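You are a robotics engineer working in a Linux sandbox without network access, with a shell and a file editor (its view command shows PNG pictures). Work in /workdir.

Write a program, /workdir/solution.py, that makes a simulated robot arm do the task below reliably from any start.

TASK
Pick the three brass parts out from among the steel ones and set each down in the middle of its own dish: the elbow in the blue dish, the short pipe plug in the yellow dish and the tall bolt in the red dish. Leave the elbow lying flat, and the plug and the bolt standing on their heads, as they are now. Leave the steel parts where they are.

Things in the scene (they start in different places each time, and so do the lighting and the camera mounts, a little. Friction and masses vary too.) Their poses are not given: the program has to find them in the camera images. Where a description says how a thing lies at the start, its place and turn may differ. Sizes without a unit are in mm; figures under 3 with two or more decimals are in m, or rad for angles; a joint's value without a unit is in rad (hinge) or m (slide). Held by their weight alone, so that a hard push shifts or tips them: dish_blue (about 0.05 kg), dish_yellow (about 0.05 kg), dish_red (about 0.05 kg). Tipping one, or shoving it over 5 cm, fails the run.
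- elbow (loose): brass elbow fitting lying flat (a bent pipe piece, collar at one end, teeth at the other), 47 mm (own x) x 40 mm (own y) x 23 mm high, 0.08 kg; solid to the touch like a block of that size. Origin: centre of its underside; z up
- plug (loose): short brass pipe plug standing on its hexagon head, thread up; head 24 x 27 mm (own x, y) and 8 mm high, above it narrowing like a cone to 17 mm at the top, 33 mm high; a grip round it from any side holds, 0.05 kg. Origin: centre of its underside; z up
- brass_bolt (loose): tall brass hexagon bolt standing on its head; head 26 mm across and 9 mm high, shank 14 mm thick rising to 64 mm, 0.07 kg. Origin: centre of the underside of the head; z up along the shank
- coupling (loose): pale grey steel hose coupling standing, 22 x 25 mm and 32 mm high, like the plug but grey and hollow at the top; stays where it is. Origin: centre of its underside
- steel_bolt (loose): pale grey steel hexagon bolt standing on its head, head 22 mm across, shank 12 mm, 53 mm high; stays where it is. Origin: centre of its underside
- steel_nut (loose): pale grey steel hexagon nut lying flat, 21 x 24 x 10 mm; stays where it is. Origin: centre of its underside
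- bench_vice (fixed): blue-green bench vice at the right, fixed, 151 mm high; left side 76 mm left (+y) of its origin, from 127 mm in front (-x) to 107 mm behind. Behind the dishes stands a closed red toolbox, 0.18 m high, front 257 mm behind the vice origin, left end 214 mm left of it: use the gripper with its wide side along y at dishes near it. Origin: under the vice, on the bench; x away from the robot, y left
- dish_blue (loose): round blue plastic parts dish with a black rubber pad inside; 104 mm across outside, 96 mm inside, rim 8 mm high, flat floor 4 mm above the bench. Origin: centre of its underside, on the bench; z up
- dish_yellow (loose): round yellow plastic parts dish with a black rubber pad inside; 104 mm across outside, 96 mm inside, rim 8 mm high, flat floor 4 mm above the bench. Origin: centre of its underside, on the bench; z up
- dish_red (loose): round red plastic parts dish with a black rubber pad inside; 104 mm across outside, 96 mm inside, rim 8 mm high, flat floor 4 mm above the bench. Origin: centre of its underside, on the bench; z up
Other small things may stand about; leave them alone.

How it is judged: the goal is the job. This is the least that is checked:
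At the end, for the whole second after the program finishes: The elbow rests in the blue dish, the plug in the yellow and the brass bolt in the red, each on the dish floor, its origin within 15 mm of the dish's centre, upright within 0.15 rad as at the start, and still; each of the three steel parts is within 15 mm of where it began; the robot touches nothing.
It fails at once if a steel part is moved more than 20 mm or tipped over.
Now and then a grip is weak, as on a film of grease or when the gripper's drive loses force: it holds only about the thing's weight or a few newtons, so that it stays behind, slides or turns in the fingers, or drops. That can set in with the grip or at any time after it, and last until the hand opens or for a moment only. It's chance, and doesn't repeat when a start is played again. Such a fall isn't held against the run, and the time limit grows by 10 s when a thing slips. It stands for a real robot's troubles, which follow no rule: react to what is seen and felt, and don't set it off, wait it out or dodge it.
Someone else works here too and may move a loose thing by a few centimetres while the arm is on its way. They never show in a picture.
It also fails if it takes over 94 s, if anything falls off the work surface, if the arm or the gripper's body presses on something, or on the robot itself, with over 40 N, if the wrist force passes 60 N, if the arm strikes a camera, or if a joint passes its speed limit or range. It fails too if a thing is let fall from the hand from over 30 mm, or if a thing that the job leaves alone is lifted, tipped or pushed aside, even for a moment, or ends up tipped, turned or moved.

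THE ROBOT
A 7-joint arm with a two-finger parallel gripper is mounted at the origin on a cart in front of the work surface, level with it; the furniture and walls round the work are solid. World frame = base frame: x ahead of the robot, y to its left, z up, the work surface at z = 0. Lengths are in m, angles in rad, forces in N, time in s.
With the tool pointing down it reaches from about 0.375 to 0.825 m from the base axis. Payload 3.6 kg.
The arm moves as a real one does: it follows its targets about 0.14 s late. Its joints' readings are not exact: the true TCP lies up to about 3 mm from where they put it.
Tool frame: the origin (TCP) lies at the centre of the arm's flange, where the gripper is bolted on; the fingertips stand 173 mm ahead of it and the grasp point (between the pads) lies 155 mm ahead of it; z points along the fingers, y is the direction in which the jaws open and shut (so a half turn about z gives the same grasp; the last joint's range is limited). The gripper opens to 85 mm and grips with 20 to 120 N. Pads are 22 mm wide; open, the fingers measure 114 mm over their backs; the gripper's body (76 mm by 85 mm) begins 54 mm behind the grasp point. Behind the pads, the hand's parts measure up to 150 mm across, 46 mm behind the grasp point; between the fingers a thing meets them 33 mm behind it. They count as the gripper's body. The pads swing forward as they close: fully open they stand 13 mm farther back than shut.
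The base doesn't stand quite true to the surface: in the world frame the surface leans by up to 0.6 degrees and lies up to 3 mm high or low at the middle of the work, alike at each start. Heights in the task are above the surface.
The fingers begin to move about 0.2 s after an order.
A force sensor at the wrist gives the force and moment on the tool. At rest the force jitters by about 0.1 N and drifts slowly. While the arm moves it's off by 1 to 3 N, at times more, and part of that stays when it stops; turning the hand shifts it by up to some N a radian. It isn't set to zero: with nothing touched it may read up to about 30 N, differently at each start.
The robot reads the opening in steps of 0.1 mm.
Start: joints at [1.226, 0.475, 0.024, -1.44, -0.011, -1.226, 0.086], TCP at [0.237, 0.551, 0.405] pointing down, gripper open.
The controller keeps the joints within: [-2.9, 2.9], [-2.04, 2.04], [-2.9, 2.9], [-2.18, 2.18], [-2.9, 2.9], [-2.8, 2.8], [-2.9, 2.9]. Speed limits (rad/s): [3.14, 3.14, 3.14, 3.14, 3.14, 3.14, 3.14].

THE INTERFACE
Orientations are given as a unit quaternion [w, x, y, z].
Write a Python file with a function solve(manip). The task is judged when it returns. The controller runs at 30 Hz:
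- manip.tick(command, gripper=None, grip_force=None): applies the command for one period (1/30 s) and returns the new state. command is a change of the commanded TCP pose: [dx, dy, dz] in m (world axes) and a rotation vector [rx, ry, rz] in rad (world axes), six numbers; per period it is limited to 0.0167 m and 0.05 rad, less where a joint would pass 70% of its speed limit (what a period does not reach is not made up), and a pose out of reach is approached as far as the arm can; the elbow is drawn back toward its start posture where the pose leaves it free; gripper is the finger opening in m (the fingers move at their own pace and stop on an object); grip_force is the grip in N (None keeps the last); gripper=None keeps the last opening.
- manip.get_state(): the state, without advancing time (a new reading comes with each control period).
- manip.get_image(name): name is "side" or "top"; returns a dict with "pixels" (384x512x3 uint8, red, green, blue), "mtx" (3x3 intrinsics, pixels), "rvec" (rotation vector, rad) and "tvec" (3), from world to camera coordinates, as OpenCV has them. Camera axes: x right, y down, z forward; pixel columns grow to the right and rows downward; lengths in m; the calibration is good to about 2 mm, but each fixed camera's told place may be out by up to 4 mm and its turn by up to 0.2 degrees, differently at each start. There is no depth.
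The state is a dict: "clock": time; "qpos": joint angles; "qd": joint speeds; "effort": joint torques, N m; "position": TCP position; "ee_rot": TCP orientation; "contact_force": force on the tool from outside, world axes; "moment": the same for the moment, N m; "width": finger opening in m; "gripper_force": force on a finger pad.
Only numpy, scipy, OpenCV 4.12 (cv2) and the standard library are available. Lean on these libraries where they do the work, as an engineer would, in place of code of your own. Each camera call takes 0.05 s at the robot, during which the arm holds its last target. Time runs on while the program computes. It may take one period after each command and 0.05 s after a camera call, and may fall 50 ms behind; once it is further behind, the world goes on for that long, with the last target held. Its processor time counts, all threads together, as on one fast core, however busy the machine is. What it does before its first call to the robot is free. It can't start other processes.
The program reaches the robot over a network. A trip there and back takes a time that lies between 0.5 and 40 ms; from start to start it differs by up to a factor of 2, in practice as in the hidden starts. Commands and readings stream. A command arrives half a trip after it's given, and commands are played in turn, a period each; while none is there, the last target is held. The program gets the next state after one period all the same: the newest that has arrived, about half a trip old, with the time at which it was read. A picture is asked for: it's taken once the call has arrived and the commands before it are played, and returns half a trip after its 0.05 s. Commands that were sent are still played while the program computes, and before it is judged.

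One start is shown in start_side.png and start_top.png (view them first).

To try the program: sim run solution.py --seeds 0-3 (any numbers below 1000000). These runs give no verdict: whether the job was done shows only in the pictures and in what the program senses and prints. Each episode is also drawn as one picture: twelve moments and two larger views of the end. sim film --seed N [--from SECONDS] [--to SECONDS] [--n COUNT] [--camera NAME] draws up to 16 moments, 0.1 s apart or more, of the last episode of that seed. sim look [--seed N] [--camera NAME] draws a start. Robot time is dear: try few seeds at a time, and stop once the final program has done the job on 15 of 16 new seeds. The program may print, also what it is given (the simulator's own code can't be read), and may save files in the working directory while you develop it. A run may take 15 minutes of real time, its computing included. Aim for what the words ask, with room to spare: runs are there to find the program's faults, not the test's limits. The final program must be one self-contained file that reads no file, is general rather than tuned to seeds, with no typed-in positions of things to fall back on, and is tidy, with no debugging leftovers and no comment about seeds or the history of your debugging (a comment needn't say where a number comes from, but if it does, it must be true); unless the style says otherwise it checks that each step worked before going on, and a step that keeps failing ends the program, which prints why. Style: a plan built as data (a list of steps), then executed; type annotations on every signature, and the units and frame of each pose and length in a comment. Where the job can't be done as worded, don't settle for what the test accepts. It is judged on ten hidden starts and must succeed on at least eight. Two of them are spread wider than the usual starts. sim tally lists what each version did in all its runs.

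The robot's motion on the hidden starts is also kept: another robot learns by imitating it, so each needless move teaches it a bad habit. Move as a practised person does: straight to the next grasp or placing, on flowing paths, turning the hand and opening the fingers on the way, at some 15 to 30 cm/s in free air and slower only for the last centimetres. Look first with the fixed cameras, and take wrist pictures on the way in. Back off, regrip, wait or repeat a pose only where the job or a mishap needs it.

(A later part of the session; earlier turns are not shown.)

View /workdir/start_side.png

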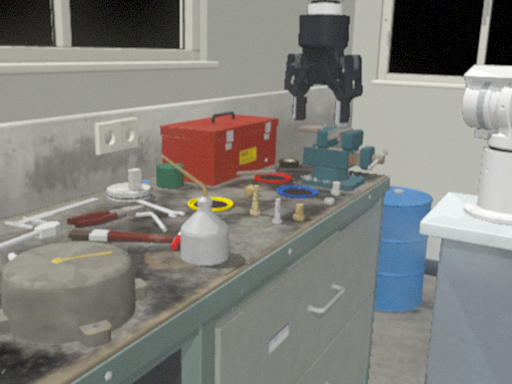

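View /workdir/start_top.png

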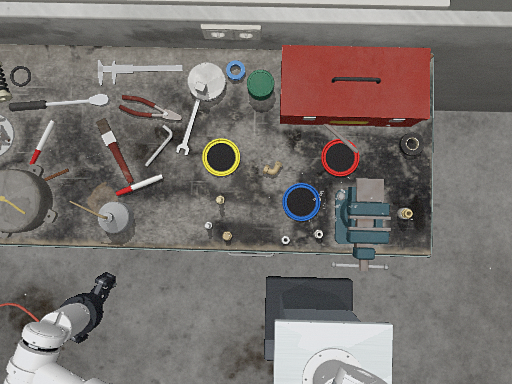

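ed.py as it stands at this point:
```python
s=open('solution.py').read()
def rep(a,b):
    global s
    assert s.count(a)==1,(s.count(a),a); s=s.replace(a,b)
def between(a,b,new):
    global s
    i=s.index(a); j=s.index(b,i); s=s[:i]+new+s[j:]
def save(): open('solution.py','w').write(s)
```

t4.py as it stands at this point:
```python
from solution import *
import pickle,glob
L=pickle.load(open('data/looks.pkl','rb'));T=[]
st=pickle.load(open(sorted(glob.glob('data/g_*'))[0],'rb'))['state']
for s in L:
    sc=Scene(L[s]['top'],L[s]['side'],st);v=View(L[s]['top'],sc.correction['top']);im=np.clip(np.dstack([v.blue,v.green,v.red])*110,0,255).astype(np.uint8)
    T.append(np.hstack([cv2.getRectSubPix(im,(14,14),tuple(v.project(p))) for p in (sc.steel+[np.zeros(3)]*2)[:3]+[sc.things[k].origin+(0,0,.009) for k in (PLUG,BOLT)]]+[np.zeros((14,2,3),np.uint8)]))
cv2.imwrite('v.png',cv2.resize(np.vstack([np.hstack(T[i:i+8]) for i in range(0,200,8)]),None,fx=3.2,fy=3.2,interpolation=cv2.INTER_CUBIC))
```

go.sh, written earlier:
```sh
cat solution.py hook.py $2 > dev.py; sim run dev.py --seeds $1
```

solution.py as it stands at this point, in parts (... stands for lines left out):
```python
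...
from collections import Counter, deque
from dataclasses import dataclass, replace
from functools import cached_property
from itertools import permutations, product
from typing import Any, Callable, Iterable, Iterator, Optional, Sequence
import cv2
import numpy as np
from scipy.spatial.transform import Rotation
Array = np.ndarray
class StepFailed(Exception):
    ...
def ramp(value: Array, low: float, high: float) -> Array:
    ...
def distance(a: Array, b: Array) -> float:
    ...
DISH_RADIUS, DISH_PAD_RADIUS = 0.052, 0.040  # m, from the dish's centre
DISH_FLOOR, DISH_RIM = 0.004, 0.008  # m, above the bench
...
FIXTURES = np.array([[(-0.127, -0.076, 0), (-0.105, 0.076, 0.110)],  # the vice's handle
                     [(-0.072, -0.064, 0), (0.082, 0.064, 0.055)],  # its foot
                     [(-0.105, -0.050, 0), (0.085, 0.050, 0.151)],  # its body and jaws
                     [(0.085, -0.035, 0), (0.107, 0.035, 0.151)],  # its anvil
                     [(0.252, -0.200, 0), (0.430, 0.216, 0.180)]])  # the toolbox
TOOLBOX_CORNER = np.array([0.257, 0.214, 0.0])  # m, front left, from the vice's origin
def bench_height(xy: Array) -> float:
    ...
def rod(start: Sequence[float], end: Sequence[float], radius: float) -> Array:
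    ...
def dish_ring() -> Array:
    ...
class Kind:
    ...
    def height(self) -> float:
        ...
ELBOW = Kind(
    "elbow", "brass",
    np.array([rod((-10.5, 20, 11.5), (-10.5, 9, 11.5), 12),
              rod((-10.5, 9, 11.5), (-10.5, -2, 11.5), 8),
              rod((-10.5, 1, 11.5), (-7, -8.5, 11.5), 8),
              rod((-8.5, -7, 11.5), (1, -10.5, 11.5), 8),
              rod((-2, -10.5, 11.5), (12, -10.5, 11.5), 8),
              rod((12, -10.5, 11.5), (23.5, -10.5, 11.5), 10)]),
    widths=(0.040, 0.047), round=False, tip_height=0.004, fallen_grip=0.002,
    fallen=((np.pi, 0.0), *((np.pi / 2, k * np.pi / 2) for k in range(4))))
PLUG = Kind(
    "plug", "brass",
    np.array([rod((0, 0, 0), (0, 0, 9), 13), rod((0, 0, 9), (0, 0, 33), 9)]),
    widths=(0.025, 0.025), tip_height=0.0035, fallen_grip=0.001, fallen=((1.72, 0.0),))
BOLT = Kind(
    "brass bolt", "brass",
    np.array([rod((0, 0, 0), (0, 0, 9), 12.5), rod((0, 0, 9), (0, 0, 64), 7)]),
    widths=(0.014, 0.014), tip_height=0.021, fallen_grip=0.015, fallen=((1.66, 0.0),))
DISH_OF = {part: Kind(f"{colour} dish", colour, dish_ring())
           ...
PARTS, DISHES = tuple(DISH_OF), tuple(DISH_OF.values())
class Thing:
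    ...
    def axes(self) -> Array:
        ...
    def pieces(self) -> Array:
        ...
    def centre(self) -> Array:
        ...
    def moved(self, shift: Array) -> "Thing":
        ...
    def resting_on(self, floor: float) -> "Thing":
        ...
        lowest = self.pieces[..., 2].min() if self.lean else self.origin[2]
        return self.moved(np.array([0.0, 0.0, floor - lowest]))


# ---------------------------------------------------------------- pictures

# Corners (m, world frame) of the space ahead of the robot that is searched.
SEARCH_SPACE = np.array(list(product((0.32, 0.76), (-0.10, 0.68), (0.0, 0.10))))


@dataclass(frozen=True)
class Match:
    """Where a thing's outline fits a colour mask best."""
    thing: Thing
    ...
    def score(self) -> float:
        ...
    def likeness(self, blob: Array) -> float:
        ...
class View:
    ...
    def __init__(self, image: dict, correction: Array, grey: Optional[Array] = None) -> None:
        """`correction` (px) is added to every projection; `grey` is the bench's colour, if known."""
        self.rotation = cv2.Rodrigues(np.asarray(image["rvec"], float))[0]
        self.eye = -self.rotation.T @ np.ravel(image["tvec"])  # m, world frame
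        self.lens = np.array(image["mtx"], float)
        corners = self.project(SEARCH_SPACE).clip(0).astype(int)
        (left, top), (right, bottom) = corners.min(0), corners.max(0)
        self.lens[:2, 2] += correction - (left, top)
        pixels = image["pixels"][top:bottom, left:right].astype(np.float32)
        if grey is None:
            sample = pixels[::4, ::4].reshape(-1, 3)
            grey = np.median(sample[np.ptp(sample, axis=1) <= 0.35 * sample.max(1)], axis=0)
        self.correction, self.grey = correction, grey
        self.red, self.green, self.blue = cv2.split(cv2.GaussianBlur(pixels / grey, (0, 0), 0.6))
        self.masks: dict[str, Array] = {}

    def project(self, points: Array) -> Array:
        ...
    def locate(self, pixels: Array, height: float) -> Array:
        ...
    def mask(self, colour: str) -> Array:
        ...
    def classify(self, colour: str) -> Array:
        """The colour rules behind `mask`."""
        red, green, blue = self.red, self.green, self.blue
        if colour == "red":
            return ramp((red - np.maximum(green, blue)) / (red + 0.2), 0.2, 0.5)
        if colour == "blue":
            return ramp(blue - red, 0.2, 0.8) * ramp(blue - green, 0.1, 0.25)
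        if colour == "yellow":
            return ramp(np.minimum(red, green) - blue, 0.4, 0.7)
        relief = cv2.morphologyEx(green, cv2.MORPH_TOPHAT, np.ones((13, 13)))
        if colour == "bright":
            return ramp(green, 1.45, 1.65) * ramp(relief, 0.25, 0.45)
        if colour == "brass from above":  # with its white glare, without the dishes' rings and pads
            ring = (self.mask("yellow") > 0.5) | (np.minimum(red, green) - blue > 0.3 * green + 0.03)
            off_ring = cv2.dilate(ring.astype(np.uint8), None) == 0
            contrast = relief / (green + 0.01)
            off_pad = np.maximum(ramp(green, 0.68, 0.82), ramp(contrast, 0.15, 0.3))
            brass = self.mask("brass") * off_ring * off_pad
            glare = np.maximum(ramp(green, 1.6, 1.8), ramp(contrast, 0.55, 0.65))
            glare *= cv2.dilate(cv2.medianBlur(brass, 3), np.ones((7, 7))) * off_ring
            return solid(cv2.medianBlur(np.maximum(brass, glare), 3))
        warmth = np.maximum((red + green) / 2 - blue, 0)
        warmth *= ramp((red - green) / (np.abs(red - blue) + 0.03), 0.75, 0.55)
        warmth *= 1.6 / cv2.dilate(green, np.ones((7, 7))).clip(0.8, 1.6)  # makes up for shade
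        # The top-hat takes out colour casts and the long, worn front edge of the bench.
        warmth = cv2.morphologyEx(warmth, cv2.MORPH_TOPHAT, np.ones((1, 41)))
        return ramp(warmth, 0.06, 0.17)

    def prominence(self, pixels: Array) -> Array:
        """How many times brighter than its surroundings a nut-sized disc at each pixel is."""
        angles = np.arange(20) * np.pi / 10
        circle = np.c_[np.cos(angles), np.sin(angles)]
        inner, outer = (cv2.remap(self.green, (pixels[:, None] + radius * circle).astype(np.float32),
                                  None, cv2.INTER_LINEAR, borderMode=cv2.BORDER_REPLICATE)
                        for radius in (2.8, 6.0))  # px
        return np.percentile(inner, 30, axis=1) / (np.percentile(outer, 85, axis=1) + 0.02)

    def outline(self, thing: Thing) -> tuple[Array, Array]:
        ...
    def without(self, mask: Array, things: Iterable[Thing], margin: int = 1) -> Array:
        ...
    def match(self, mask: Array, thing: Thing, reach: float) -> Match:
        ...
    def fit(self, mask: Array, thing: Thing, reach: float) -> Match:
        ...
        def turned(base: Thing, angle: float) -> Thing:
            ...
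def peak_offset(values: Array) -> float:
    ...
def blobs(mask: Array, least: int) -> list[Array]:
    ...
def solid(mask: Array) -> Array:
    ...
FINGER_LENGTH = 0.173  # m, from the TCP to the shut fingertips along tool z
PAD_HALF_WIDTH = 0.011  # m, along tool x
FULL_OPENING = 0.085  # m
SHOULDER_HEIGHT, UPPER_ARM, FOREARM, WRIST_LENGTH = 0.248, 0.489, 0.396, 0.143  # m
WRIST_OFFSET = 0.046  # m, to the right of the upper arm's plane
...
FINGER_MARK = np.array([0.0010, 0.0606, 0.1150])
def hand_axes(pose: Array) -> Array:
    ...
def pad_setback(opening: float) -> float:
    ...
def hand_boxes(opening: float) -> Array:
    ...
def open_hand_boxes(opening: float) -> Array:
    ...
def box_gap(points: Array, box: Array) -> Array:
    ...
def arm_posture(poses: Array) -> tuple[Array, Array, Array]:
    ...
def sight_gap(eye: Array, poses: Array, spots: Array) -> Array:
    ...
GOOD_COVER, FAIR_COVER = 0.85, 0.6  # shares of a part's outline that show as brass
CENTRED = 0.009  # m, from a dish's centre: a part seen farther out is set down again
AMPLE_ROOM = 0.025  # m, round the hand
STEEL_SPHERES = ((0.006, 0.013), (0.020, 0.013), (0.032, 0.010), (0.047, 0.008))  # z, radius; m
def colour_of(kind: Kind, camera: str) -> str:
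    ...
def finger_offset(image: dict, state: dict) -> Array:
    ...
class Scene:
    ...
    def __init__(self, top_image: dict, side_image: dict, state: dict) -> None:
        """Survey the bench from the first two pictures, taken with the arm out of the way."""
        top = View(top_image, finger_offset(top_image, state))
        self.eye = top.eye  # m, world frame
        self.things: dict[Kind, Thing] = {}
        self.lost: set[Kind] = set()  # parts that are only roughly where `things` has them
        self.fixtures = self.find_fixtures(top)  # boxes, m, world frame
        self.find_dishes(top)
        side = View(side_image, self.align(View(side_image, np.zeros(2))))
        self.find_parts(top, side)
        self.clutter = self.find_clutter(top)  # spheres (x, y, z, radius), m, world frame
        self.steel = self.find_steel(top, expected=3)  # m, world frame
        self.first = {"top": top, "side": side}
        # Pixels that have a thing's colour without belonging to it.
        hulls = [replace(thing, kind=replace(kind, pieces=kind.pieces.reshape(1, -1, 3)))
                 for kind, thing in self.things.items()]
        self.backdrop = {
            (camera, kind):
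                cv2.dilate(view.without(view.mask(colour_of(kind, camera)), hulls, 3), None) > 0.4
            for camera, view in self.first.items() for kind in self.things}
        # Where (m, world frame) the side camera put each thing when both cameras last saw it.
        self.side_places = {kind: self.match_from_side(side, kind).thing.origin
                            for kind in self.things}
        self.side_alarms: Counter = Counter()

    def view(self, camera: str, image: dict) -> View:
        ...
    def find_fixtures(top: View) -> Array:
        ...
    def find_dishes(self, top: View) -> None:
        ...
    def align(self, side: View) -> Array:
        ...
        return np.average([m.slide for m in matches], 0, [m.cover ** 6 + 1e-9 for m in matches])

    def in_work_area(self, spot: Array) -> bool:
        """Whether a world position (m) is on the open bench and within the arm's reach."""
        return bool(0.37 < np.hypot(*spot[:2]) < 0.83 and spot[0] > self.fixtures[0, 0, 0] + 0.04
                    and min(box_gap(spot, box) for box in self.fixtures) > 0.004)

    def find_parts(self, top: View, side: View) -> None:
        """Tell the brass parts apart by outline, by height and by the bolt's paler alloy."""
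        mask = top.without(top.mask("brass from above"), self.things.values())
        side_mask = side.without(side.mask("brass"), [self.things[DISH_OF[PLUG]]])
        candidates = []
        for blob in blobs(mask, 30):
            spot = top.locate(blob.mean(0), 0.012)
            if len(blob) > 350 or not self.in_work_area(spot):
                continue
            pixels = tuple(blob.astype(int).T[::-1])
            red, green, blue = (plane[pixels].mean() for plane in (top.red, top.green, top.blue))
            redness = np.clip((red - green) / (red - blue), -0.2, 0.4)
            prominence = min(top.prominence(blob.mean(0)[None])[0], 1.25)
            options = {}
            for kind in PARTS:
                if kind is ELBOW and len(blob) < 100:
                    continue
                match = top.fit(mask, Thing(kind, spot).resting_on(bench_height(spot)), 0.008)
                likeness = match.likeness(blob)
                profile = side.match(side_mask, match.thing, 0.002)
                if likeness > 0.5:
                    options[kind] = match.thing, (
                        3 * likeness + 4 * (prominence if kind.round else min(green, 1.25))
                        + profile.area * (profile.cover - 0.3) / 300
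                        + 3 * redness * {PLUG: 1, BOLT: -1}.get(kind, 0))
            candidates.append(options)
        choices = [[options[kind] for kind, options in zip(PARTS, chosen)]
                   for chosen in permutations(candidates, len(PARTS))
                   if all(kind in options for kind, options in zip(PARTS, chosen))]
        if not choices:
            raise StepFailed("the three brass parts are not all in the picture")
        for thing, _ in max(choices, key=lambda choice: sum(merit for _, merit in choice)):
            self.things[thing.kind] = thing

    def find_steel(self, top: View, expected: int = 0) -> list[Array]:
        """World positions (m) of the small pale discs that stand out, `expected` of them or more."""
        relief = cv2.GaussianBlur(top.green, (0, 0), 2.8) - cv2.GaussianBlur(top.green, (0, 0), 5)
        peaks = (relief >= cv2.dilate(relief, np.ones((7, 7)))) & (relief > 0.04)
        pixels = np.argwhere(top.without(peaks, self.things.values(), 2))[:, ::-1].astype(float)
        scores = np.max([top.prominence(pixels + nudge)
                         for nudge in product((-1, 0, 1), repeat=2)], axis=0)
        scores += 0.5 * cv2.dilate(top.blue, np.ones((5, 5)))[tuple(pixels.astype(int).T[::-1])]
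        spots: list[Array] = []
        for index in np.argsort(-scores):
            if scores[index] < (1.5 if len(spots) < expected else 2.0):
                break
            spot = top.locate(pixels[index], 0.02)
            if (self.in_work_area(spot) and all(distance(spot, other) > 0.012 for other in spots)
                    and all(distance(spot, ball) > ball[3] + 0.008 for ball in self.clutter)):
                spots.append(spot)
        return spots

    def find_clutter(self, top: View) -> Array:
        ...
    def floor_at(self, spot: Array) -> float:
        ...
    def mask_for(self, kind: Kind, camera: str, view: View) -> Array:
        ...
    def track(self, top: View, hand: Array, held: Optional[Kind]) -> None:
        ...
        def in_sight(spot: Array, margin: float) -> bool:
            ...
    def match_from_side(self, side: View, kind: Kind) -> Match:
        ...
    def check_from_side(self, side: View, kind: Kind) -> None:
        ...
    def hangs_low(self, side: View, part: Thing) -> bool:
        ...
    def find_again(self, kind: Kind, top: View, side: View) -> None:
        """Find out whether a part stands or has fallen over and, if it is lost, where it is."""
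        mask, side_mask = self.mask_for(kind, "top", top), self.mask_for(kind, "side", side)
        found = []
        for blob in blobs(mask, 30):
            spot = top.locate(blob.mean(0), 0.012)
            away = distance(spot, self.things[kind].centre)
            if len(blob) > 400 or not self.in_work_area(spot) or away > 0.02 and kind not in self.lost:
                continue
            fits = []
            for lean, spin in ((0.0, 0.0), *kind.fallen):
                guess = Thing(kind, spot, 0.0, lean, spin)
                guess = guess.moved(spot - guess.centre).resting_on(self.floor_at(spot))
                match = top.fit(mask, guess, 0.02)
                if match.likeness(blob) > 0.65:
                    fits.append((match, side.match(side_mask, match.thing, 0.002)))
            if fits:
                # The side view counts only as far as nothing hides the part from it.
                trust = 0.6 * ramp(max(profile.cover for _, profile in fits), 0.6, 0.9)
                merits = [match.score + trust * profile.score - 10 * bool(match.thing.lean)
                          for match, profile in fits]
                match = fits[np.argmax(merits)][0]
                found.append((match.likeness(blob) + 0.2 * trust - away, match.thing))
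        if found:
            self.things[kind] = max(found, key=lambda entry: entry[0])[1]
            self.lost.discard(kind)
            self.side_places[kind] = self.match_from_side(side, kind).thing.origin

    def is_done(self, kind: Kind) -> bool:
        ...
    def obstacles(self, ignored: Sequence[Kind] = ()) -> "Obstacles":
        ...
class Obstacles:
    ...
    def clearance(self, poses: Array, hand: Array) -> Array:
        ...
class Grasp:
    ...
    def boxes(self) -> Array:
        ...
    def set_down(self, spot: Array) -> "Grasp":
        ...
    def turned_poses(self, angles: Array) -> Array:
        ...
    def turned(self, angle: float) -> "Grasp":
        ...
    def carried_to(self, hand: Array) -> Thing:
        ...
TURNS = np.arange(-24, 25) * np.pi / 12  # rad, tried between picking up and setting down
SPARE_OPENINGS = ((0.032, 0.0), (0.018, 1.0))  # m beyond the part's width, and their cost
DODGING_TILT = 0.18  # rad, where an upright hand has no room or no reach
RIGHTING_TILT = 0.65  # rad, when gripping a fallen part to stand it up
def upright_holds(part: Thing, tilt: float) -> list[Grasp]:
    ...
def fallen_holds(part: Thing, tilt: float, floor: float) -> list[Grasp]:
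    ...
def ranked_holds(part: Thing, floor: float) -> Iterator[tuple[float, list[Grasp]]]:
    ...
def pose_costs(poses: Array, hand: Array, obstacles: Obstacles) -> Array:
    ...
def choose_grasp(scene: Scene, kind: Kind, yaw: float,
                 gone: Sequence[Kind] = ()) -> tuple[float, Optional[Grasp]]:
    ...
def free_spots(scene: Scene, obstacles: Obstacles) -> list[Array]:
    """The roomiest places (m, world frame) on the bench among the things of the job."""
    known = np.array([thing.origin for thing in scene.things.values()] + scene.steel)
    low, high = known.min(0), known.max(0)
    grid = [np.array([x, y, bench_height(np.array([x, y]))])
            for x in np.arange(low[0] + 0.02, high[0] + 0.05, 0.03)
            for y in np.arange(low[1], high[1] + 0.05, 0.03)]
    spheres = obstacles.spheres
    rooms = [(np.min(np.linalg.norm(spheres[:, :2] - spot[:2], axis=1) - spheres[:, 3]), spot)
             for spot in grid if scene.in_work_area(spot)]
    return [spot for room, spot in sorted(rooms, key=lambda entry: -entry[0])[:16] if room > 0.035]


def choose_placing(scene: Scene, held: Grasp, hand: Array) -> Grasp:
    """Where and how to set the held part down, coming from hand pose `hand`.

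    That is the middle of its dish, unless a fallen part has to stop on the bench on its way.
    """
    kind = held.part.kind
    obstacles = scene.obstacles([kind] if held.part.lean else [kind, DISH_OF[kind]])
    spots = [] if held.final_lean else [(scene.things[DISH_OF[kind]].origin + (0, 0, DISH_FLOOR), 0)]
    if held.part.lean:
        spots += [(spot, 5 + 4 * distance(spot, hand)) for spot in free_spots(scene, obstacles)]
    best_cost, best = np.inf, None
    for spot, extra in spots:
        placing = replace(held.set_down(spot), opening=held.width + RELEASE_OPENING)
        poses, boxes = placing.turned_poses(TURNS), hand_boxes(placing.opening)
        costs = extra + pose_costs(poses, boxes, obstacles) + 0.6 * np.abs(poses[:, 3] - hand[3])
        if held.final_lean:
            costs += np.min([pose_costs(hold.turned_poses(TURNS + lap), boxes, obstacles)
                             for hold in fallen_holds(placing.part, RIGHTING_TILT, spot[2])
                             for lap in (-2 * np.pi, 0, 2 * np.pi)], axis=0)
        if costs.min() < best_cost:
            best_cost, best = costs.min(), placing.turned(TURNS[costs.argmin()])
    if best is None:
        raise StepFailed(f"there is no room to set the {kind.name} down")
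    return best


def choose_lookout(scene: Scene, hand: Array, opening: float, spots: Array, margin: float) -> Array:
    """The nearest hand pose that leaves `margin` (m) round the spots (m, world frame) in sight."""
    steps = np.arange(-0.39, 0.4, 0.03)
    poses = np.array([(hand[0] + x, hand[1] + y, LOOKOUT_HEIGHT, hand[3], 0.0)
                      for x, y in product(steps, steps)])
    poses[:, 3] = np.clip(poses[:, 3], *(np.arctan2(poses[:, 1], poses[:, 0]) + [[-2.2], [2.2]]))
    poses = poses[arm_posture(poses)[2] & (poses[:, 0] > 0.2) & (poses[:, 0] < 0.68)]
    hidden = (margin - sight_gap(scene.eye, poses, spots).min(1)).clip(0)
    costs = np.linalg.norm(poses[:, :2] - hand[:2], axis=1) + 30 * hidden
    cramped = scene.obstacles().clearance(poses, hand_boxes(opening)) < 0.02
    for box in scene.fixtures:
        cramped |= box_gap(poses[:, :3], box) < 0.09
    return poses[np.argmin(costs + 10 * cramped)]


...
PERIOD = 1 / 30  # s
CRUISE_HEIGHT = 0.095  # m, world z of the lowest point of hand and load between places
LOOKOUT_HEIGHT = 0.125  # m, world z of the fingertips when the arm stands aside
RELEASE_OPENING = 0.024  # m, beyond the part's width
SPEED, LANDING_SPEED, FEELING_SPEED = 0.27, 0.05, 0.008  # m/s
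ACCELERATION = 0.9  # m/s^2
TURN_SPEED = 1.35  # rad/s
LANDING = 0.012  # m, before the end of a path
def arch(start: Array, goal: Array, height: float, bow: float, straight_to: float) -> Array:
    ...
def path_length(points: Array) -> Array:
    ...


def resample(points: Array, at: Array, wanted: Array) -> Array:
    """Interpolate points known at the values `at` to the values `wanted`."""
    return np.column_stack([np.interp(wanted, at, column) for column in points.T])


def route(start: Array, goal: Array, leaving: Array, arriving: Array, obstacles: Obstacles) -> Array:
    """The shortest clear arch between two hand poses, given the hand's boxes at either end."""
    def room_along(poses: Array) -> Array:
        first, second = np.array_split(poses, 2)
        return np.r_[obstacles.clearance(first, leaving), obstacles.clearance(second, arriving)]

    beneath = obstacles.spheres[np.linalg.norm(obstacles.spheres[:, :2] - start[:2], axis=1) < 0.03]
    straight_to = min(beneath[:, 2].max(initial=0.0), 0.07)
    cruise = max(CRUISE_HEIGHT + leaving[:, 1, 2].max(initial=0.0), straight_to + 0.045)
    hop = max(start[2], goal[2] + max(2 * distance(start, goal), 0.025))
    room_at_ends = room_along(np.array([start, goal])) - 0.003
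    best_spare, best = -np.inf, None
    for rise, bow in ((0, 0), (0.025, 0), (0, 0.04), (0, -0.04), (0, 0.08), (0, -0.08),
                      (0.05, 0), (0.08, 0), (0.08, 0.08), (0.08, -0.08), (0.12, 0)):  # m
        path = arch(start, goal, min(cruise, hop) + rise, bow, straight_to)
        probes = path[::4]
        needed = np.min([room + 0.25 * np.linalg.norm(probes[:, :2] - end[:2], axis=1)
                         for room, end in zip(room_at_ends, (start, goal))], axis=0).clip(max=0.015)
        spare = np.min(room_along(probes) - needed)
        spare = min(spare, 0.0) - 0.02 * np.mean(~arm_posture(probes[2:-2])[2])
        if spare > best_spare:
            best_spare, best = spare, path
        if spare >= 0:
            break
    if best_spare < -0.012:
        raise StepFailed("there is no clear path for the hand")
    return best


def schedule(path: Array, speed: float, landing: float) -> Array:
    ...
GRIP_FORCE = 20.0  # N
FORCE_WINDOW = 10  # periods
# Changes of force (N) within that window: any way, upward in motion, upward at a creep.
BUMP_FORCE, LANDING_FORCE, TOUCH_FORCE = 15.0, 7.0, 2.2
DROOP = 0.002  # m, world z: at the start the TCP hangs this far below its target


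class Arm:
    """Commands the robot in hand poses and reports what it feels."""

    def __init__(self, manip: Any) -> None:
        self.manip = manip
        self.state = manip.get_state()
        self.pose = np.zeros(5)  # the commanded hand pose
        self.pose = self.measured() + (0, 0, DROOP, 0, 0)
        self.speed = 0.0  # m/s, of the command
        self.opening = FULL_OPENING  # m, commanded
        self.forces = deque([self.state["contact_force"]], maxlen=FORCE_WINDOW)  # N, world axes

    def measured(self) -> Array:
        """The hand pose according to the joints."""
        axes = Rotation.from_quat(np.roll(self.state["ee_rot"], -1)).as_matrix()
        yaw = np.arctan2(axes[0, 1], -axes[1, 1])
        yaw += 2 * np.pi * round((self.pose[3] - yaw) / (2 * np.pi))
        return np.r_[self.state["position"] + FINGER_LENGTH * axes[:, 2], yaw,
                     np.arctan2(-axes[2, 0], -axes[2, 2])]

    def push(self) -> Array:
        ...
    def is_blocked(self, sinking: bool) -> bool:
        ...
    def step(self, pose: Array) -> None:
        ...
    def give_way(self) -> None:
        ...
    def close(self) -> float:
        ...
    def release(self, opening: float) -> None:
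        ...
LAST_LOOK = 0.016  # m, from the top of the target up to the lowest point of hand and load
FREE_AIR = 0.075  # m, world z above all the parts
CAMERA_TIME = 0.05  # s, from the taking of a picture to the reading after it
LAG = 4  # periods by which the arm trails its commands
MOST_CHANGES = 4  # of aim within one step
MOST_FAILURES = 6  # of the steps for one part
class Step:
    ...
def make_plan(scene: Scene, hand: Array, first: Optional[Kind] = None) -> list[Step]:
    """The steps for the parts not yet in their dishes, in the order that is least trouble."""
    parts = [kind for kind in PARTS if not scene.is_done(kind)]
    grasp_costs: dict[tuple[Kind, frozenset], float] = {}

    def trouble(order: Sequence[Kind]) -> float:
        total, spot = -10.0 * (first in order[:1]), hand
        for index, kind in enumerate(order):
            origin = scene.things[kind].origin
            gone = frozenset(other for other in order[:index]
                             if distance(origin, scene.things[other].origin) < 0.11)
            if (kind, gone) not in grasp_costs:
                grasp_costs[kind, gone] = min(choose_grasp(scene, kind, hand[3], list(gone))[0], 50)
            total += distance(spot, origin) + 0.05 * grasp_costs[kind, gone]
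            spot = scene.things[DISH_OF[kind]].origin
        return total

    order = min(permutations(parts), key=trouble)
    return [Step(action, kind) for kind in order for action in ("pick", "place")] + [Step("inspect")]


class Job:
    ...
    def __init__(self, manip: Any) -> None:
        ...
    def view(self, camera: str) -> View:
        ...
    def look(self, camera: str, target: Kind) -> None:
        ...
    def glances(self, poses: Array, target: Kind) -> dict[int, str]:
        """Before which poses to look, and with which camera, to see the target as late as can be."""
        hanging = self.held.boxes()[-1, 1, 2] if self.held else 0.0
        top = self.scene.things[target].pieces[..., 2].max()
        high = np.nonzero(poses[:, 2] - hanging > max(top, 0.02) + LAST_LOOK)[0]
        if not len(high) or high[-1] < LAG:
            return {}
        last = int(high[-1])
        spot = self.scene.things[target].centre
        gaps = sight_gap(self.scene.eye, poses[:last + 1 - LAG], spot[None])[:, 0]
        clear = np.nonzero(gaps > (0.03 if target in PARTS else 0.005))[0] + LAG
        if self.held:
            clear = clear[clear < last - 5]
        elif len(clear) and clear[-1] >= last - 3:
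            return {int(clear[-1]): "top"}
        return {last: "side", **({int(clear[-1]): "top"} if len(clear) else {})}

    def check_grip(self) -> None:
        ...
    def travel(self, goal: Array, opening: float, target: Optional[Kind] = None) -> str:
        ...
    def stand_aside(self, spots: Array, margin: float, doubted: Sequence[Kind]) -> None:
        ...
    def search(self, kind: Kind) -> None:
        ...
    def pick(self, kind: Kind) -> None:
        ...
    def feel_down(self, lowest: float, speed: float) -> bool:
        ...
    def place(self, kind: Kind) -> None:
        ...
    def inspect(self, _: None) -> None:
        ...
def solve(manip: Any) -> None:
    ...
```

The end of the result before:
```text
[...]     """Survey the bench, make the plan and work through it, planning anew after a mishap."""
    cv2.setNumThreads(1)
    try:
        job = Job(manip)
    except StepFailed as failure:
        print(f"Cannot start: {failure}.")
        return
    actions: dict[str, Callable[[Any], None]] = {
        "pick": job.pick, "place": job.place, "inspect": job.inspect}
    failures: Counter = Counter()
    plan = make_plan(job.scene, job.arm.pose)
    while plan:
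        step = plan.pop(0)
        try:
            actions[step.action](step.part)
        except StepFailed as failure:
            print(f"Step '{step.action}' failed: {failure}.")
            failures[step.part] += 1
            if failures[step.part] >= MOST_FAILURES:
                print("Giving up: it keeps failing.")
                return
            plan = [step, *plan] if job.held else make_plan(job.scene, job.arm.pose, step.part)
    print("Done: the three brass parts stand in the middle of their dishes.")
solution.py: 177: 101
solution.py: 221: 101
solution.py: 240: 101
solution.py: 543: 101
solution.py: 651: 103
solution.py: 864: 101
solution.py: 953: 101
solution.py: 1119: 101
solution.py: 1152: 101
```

```bash
cd /workdir; python3 - <<'E'
from ed import *
rep("product((0.32, 0.76), (-0.10, 0.68)","product((0.31, 0.78), (-0.16, 0.68)")
between('''        return bool(0.37 <''',"    def find_parts",'''        handle, anvil = self.fixtures[0], self.fixtures[3]
        beyond_vice = spot[0] < anvil[1, 0] and spot[1] < anvil[1, 1]
        return bool(0.37 < np.hypot(*spot[:2]) < 0.83 and spot[0] > handle[1, 0] + 0.012
                    and not beyond_vice
                    and min(box_gap(spot, box) for box in self.fixtures) > 0.004)

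''')
rep('''(poses[:, 0] < 0.68)]''','''(poses[:, 0] < 0.68)
                  & (poses[:, 1] > scene.fixtures[0, 1, 1])]''')
rep('''        # Pixels that have a thing's colour without belonging to it.
        hulls''','''        hulls''')
rep('''        self.backdrop = {''','''        # Pixels that have a thing's colour without belonging to it.
        self.backdrop = {''')
rep("; `grey` is the bench's colour, if known.","; `grey` is the bench's colour.")
rep('''            ring = (self.mask("yellow") > 0.5) | (np.minimum(red, green) - blue > 0.3 * green + 0.03)
''','''            ring = self.mask("yellow") > 0.5
            ring |= np.minimum(red, green) - blue > 0.3 * green + 0.03
''')
between("        inner, outer = (","        return np.percentile(inner",'''        rings = [(pixels[:, None] + radius * circle).astype(np.float32) for radius in (2.8, 6.0)]
        inner, outer = (cv2.remap(self.green, ring, None, cv2.INTER_LINEAR,
                                  borderMode=cv2.BORDER_REPLICATE) for ring in rings)
''')
rep("discs that stand out, `expected` of them or more.","discs that stand out, `expected` or more.")
rep('''            if len(blob) > 400 or not self.in_work_area(spot) or away > 0.02 and kind not in self.lost:''','''            if (len(blob) > 400 or not self.in_work_area(spot)
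                    or away > 0.02 and kind not in self.lost):''')
rep('''    spots = [] if held.final_lean else [(scene.things[DISH_OF[kind]].origin + (0, 0, DISH_FLOOR), 0)]
''','''    middle = scene.things[DISH_OF[kind]].origin + (0, 0, DISH_FLOOR)
    spots = [] if held.final_lean else [(middle, 0.0)]  # m, world frame, each with its cost
''')
rep('''    beneath = obstacles.spheres[np.linalg.norm(obstacles.spheres[:, :2] - start[:2], axis=1) < 0.03]
''','''    spheres = obstacles.spheres
    beneath = spheres[np.linalg.norm(spheres[:, :2] - start[:2], axis=1) < 0.03]
''')
rep("def route(start: Array, goal: Array, leaving: Array, arriving: Array, obstacles","def route(start: Array, goal: Array, leaving: Array, arriving: Array,\n          obstacles")
rep('''    return [Step(action, kind) for kind in order for action in ("pick", "place")] + [Step("inspect")]''','''    steps = [Step(action, kind) for kind in order for action in ("pick", "place")]
    return [*steps, Step("inspect")]''')
rep('''in the order that is least trouble."""''','''starting from hand pose `hand`.

    The order is the one with the least travel and the roomiest grasps that has `first` first.
    """''')
rep("to see the target as late as can be.","so as to see the target late.")
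rep('''        self.pose = np.zeros(5)  # the commanded hand pose
        self.pose = self.measured() + (0, 0, DROOP, 0, 0)
''','''        self.pose = hand_pose(self.state, 0.0) + (0, 0, DROOP, 0, 0)  # commanded
''')
between('''        axes = Rotation.from_quat(np.roll(self.state''',"    def push",'''        return hand_pose(self.state, self.pose[3])

''')
rep('''class Arm:''','''def hand_pose(state: dict, near_yaw: float) -> Array:
    """The hand pose in a robot state, with its yaw within half a turn of `near_yaw` (rad)."""
    axes = Rotation.from_quat(np.roll(state["ee_rot"], -1)).as_matrix()
    yaw = np.arctan2(axes[0, 1], -axes[1, 1])
    yaw += 2 * np.pi * round((near_yaw - yaw) / (2 * np.pi))
    return np.r_[state["position"] + FINGER_LENGTH * axes[:, 2], yaw,
                 np.arctan2(-axes[2, 0], -axes[2, 2])]


class Arm:''')
save()
E
awk 'length>100{print FNR": "length}' solution.py; python3 -m pyflakes solution.py 2>&1 | head
OMP_NUM_THREADS=1 python3 off.py | cut -c1-160 & OMP_NUM_THREADS=1 python3 paste.py | tail -8; wait; python3 t4.py
(cat lay.py; echo "LAY=(PLUG,-1.2)
SPOTS=lambda sc,ob:[sc.things[DISH_OF[PLUG]].origin+(.008,.005,.004)]
_l=_lay
def _lay(j,k,h):   # the program is not told: it must notice at its inspection
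    _l(j,k,h); j.scene.lost.clear(); j.scene.things[k]=Thing(k,j.scene.things[DISH_OF[k]].origin+(0,0,.004))") > x.py; sh go.sh 4 x.py
```

View /workdir/v.png

```text
0 ('cans', array([0.423, 0.577, 0.788, 0.352]))
1 ('cans', array([0.415, 0.592, 0.793, 0.357]))
2 ('cans', array([0.79 , 0.357, 0.419, 0.597]))
4 ('cans', array([0.425, 0.602, 0.786, 0.356]))
5 ('cans', array([0.423, 0.593, 0.789, 0.358]))
6 ('cans', array([0.419, 0.592, 0.783, 0.35 ])) ('brass bolt', array([0.021, 0.025, 0.007, 0.   , 0.116]))
7 ('cans', array([0.418, 0.587, 0.788, 0.361]))
9 ('cans', array([0.421, 0.592, 0.781, 0.351]))
10 ('cans', array([0.417, 0.595, 0.788, 0.353]))
12 ('cans', array([0.419, 0.593, 0.789, 0.354]))
13 ('cans', array([0.421, 0.593, 0.788, 0.356])) ('plug', array([0.016, 0.021, 0.012, 0.18 , 0.103]))
14 ('cans', array([0.788, 0.356, 0.421, 0.599]))
15 ('cans', array([0.42 , 0.594, 0.787, 0.351]))
16 ('cans', array([0.415, 0.593, 0.782, 0.353]))
17 ('cans', array([0.424, 0.602, 0.79 , 0.357]))
18 ('cans', array([0.415, 0.587, 0.792, 0.354]))
19 ('cans', array([0.415, 0.591, 0.787, 0.356]))
21 ('cans', array([0.42 , 0.594, 0.788, 0.352]))
22 ('cans', array([0.42 , 0.594, 0.789, 0.353]))
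23 ('cans', array([0.791, 0.359, 0.42 , 0.599]))
24 ('cans', array([0.42 , 0.591, 0.787, 0.357]))
25 ('cans', array([0.792, 0.359, 0.419, 0.591]))
26 ('cans', array([0.422, 0.594, 0.788, 0.352]))
27 ('cans', array([0.421, 0.589, 0.79 , 0.353]))
28 ('cans', array([0.418, 0.595, 0.781, 0.355]))
30 ('cans', array([0.419, 0.59 , 0.785, 0.355]))
32 ('plug', array([0.006, 0.019, 0.006, 0.   , 0.098]))
34 ('cans', array([0.42 , 0.593, 0.789, 0.358]))
36 ('cans', array([0.418, 0.592, 0.789, 0.355]))
37 ('cans', array([0.419, 0.595, 0.791, 0.357]))
38 ('cans', array([0.419, 0.593, 0.782, 0.347])) ('elbow', array([0.018, 0.011, 0.01 , 0.   , 0.179]))
39 ('cans', array([0.42 , 0.592, 0.791, 0.354]))
40 ('cans', array([0.787, 0.354, 0.422, 0.597]))
43 ('cans', array([0.794, 0.356, 0.421, 0.582]))
44 ('cans', array([0.792, 0.356, 0.42 , 0.595]))
45 ('cans', array([0.423, 0.594, 0.793, 0.358])) ('elbow', array([0.007, 0.025, 0.007, 0.   , 0.1  ]))
46 ('cans', array([0.422, 0.593, 0.791, 0.354]))
47 ('cans', array([0.792, 0.355, 0.415, 0.592]))
48 ('cans', array([0.419, 0.592, 0.784, 0.351]))
49 ('cans', array([0.417, 0.591, 0.78 , 0.349]))
50 ('cans', array([0.416, 0.593, 0.78 , 0.348]))
51 ('cans', array([0.42 , 0.591, 0.791, 0.354]))
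52 ('cans', array([0.417, 0.593, 0.785, 0.349]))
54 ('cans', array([0.42 , 0.595, 0.786, 0.353]))
55 ('cans', array([0.419, 0.594, 0.788, 0.361]))
56 ('cans', array([0.422, 0.593, 0.797, 0.358]))
57 nomark
58 ('cans', array([0.422, 0.596, 0.788, 0.355]))
59 ('cans', array([0.79 , 0.358, 0.421, 0.597])) ('brass bolt', array([0.022, 0.025, 0.007, 0.   , 0.116]))
60 ('plug', array([0.025, 0.025, 0.025, 0.18 , 0.103]))
61 ('cans', array([0.416, 0.593, 0.786, 0.357]))
62 ('cans', array([0.418, 0.592, 0.787, 0.355]))
69 ('cans', array([0.423, 0.589, 0.791, 0.356])) ('elbow', array([0.007, 0.022, 0.007, 0.   , 0.124]))
70 ('cans', array([0.418, 0.592, 0.786, 0.355]))
73 ('cans', array([0.423, 0.596, 0.794, 0.36 ]))
74 ('cans', array([0.422, 0.592, 0.792, 0.354]))
76 ('brass bolt', array([0.02 , 0.02 , 0.007, 0.   , 0.116]))
81 ('cans', array([0.421, 0.592, 0.789, 0.357]))
84 ('cans', array([0.421, 0.593, 0.786, 0.351]))
85 ('cans', array([0.417, 0.594, 0.781, 0.353]))
86 ('cans', array([0.423, 0.582, 0.792, 0.357]))
88 ('cans', array([0.418, 0.592, 0.782, 0.353]))
90 ('cans', array([0.424, 0.595, 0.79 , 0.356]))
91 ('cans', array([0.417, 0.595, 0.788, 0.354]))
92 ('cans', array([0.423, 0.593, 0.793, 0.36 ]))
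93 ('cans', array([0.788, 0.356, 0.418, 0.595]))
94 ('cans', array([0.419, 0.593, 0.786, 0.352]))
96 ('cans', array([0.422, 0.593, 0.787, 0.356]))
98 ('cans', array([0.422, 0.593, 0.797, 0.359]))
99 ('cans', array([0.418, 0.593, 0.79 , 0.354]))
101 ('cans', array([0.414, 0.59 , 0.791, 0.359]))
102 ('cans', array([0.793, 0.358, 0.426, 0.596]))
103 ('elbow', array([0.019, 0.02 , 0.016, 0.   , 0.1  ]))
104 ('cans', array([0.421, 0.592, 0.787, 0.353]))
105 ('cans', array([0.424, 0.597, 0.782, 0.352]))
107 ('cans', array([0.42 , 0.593, 0.788, 0.352]))
108 ('cans', array([0.42 , 0.594, 0.788, 0.357]))
109 ('cans', array([0.416, 0.59 , 0.787, 0.355]))
112 ('cans', array([0.419, 0.594, 0.789, 0.358]))
113 ('cans', array([0.419, 0.595, 0.79 , 0.352]))
114 ('cans', array([0.419, 0.591, 0.784, 0.354]))
115 ('cans', array([0.421, 0.595, 0.788, 0.352]))
118 ('cans', array([0.422, 0.594, 0.791, 0.356]))
119 ('cans', array([0.423, 0.596, 0.787, 0.354]))
120 ('cans', array([0.418, 0.594, 0.788, 0.358]))
121 ('cans', array([0.416, 0.598, 0.784, 0.359]))
122 ('cans', array([0.413, 0.594, 0.786, 0.355]))
123 ('cans', array([0.417, 0.595, 0.79 , 0.358]))
124 ('cans', array([0.786, 0.347, 0.422, 0.596]))
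125 ('cans', array([0.423, 0.593, 0.79 , 0.351]))
126 ('cans', array([0.42 , 0.593, 0.791, 0.355]))
128 ('cans', array([0.417, 0.592, 0.788, 0.358]))
130 ('cans', array([0.421, 0.596, 0.79 , 0.36 ]))
132 ('cans', array([0.423, 0.595, 0.784, 0.359]))
133 ('cans', array([0.422, 0.583, 0.784, 0.35 ]))
134 ('cans', array([0.417, 0.595, 0.788, 0.357]))
135 ('cans', array([0.788, 0.356, 0.418, 0.599]))
136 ('cans', array([0.419, 0.592, 0.79 , 0.355]))
137 ('cans', array([0.42 , 0.592, 0.791, 0.357]))
140 ('cans', array([0.423, 0.6  , 0.783, 0.347]))
141 ('cans', array([0.43 , 0.598, 0.789, 0.354]))
142 ('cans', array([0.422, 0.595, 0.792, 0.355]))
143 ('cans', array([0.419, 0.594, 0.788, 0.352]))
144 ('cans', array([0.42 , 0.593, 0.788, 0.357]))
145 ('cans', array([0.419, 0.592, 0.785, 0.355]))
146 ('cans', array([0.421, 0.592, 0.785, 0.357]))
147 ('cans', array([0.429, 0.6  , 0.788, 0.358]))
148 ('cans', array([0.415, 0.592, 0.778, 0.351]))
149 ('cans', array([0.419, 0.596, 0.79 , 0.354]))
150 ('cans', array([0.416, 0.591, 0.783, 0.353]))
152 ('cans', array([0.42 , 0.596, 0.792, 0.358]))
153 ('cans', array([0.417, 0.591, 0.786, 0.348]))
155 ('cans', array([0.42 , 0.592, 0.784, 0.356]))
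157 ('cans', array([0.423, 0.592, 0.788, 0.359]))
158 ('cans', array([0.419, 0.592, 0.788, 0.355]))
159 ('cans', array([0.415, 0.589, 0.783, 0.35 ]))
161 ('cans', array([0.42 , 0.595, 0.789, 0.356]))
163 ('cans', array([0.791, 0.355, 0.42 , 0.591]))
164 ('cans', array([0.416, 0.593, 0.788, 0.358]))
165 ('cans', array([0.419, 0.594, 0.788, 0.356]))
166 ('cans', array([0.422, 0.593, 0.791, 0.355]))
167 ('cans', array([0.423, 0.596, 0.795, 0.355]))
169 ('cans', array([], dtype=float64))
170 ('cans', array([0.415, 0.592, 0.783, 0.349]))
171 ('cans', array([0.419, 0.591, 0.792, 0.354]))
174 ('cans', array([0.42 , 0.595, 0.792, 0.354]))
175 ('cans', array([0.423, 0.593, 0.793, 0.358]))
176 ('cans', array([0.421, 0.593, 0.794, 0.355]))
178 ('cans', array([0.425, 0.598, 0.794, 0.36 ])) nomark
179 ('cans', array([0.421, 0.59 , 0.789, 0.351]))
180 ('cans', array([0.421, 0.592, 0.789, 0.354]))
181 ('cans', array([0.422, 0.597, 0.781, 0.354]))
182 ('cans', array([0.421, 0.592, 0.788, 0.35 ]))
185 ('cans', array([0.421, 0.59 , 0.789, 0.353]))
186 ('cans', array([0.422, 0.59 , 0.788, 0.355]))
187 ('cans', array([0.413, 0.586, 0.79 , 0.357]))
188 ('cans', array([0.786, 0.354, 0.417, 0.59 ]))
189 ('cans', array([0.416, 0.59 , 0.789, 0.359]))
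190 ('cans', array([0.419, 0.593, 0.788, 0.359]))
191 ('cans', array([0.412, 0.592, 0.786, 0.352]))
192 ('cans', array([0.789, 0.355, 0.422, 0.594]))
193 ('cans', array([0.418, 0.594, 0.793, 0.354]))
195 ('cans', array([0.419, 0.595, 0.787, 0.353]))
196 ('cans', array([0.422, 0.594, 0.788, 0.352]))
197 ('cans', array([0.421, 0.593, 0.788, 0.347]))
198 ('cans', array([0.42 , 0.592, 0.787, 0.354]))
[0.013 0.016 0.007] [0.017 0.042 0.026] [ 0.359  0.013 -0.001] [0.607 0.485 0.001]
blue dish noticed 1.0 err [0.002 0.004 0.005 0.006]
yellow dish noticed 1.0 err [0.001 0.003 0.005 0.007]
red dish noticed 1.0 err [0.002 0.004 0.005 0.007]
elbow noticed 0.97 err [0.004 0.008 0.019 0.032]
plug noticed 0.91 err [0.004 0.009 0.015 0.039]
brass bolt noticed 0.955 err [0.003 0.009 0.029 0.076]
90 0.4 ['brass bolt'] []
95 0.55 ['brass bolt'] []
95 0.4 ['brass bolt'] []
3
seed 4: ran (21.46 s, 0.15 s of it while the program computed)
  peaks (forces smoothed over 0.04 s; joint_speed as a share of its limit): {'wrist_N': 11.51, 'joint_speed': 0.32}
  printed:
    steel 3 elbow(461,388,-0 h0.93 l0.00 s0.0) plug(376,356,-1 h0.00 l0.00 s0.0) brass bolt(522,348,0 h0.00 l0.00 s0.0)
    0.00-2.30 None [0.376 0.356 0.011 2.356 0.8  ] 0.055 arrived
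      closed 21.6 F 20.2 err [ 0.2 -0.6 -0.2]
    2.80-2.83 None [ 0.544  0.219  0.018 -1.571 -0.92 ] 0.000 changed
    LAID plug(544,208,18 h1.57 l1.72 s0.0)
      4.00 track lost: ['plug']
    3.33-5.51 elbow [0.461 0.388 0.004 2.503 0.   ] 0.079 arrived
      closed 46.7 F 21.5 err [-0.5 -0.3 -0.7]
    6.01-7.78 blue dish [0.635 0.308 0.008 2.503 0.   ] 0.000 arrived
    8.34-9.79 brass bolt [0.522 0.348 0.021 2.356 0.   ] 0.046 arrived
      closed 13.0 F 22.8 err [ 2.4 -1.8 -0. ]
    10.29-12.36 red dish [0.545 0.078 0.025 2.356 0.   ] 0.000 arrived
    12.96-13.96 None [0.425 0.108 0.125 2.356 0.   ] 0.037 arrived
      13.99 track elbow(635,308,5 h0.93 l0.00 s0.0) -> elbow(636,305,5 h0.93 l0.00 s0.0)
      13.99 find_again plug(536,219,4 h0.00 l0.00 s0.0) -> plug(376,355,-1 h0.00 l0.00 s0.0)
      13.99 find_again lost: []
    Step 'inspect' failed: not upright in the middle of its dish: plug.
    13.99-15.94 plug [0.376 0.355 0.003 2.356 0.   ] 0.057 arrived
      closed 22.7 F 22.9 err [ 0.7 -0.4 -0.3]
    16.48-18.34 yellow dish [0.536 0.219 0.007 2.356 0.   ] 0.000 arrived
    18.91-19.94 None [0.416 0.219 0.125 2.356 0.   ] 0.047 arrived
    Done: the three brass parts stand in the middle of their dishes.
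    rec 1799219752_7289
    OFFSETS mm [4.1, 1.8, 0.2]
seed 4 drawn, picture: /workdir/pics/film_31_4.png
1 run
Traceback (most recent call last):
  File "/workdir/t4.py", line 6, in <module>
    sc=Scene(L[s]['top'],L[s]['side'],st);v=View(L[s]['top'],sc.correction['top']);im=np.clip(np.dstack([v.blue,v.green,v.red])*110,0,255).astype(np.uint8)
                                                             ^^^^^^^^^^^^^
AttributeError: 'Scene' object has no attribute 'correction'
```

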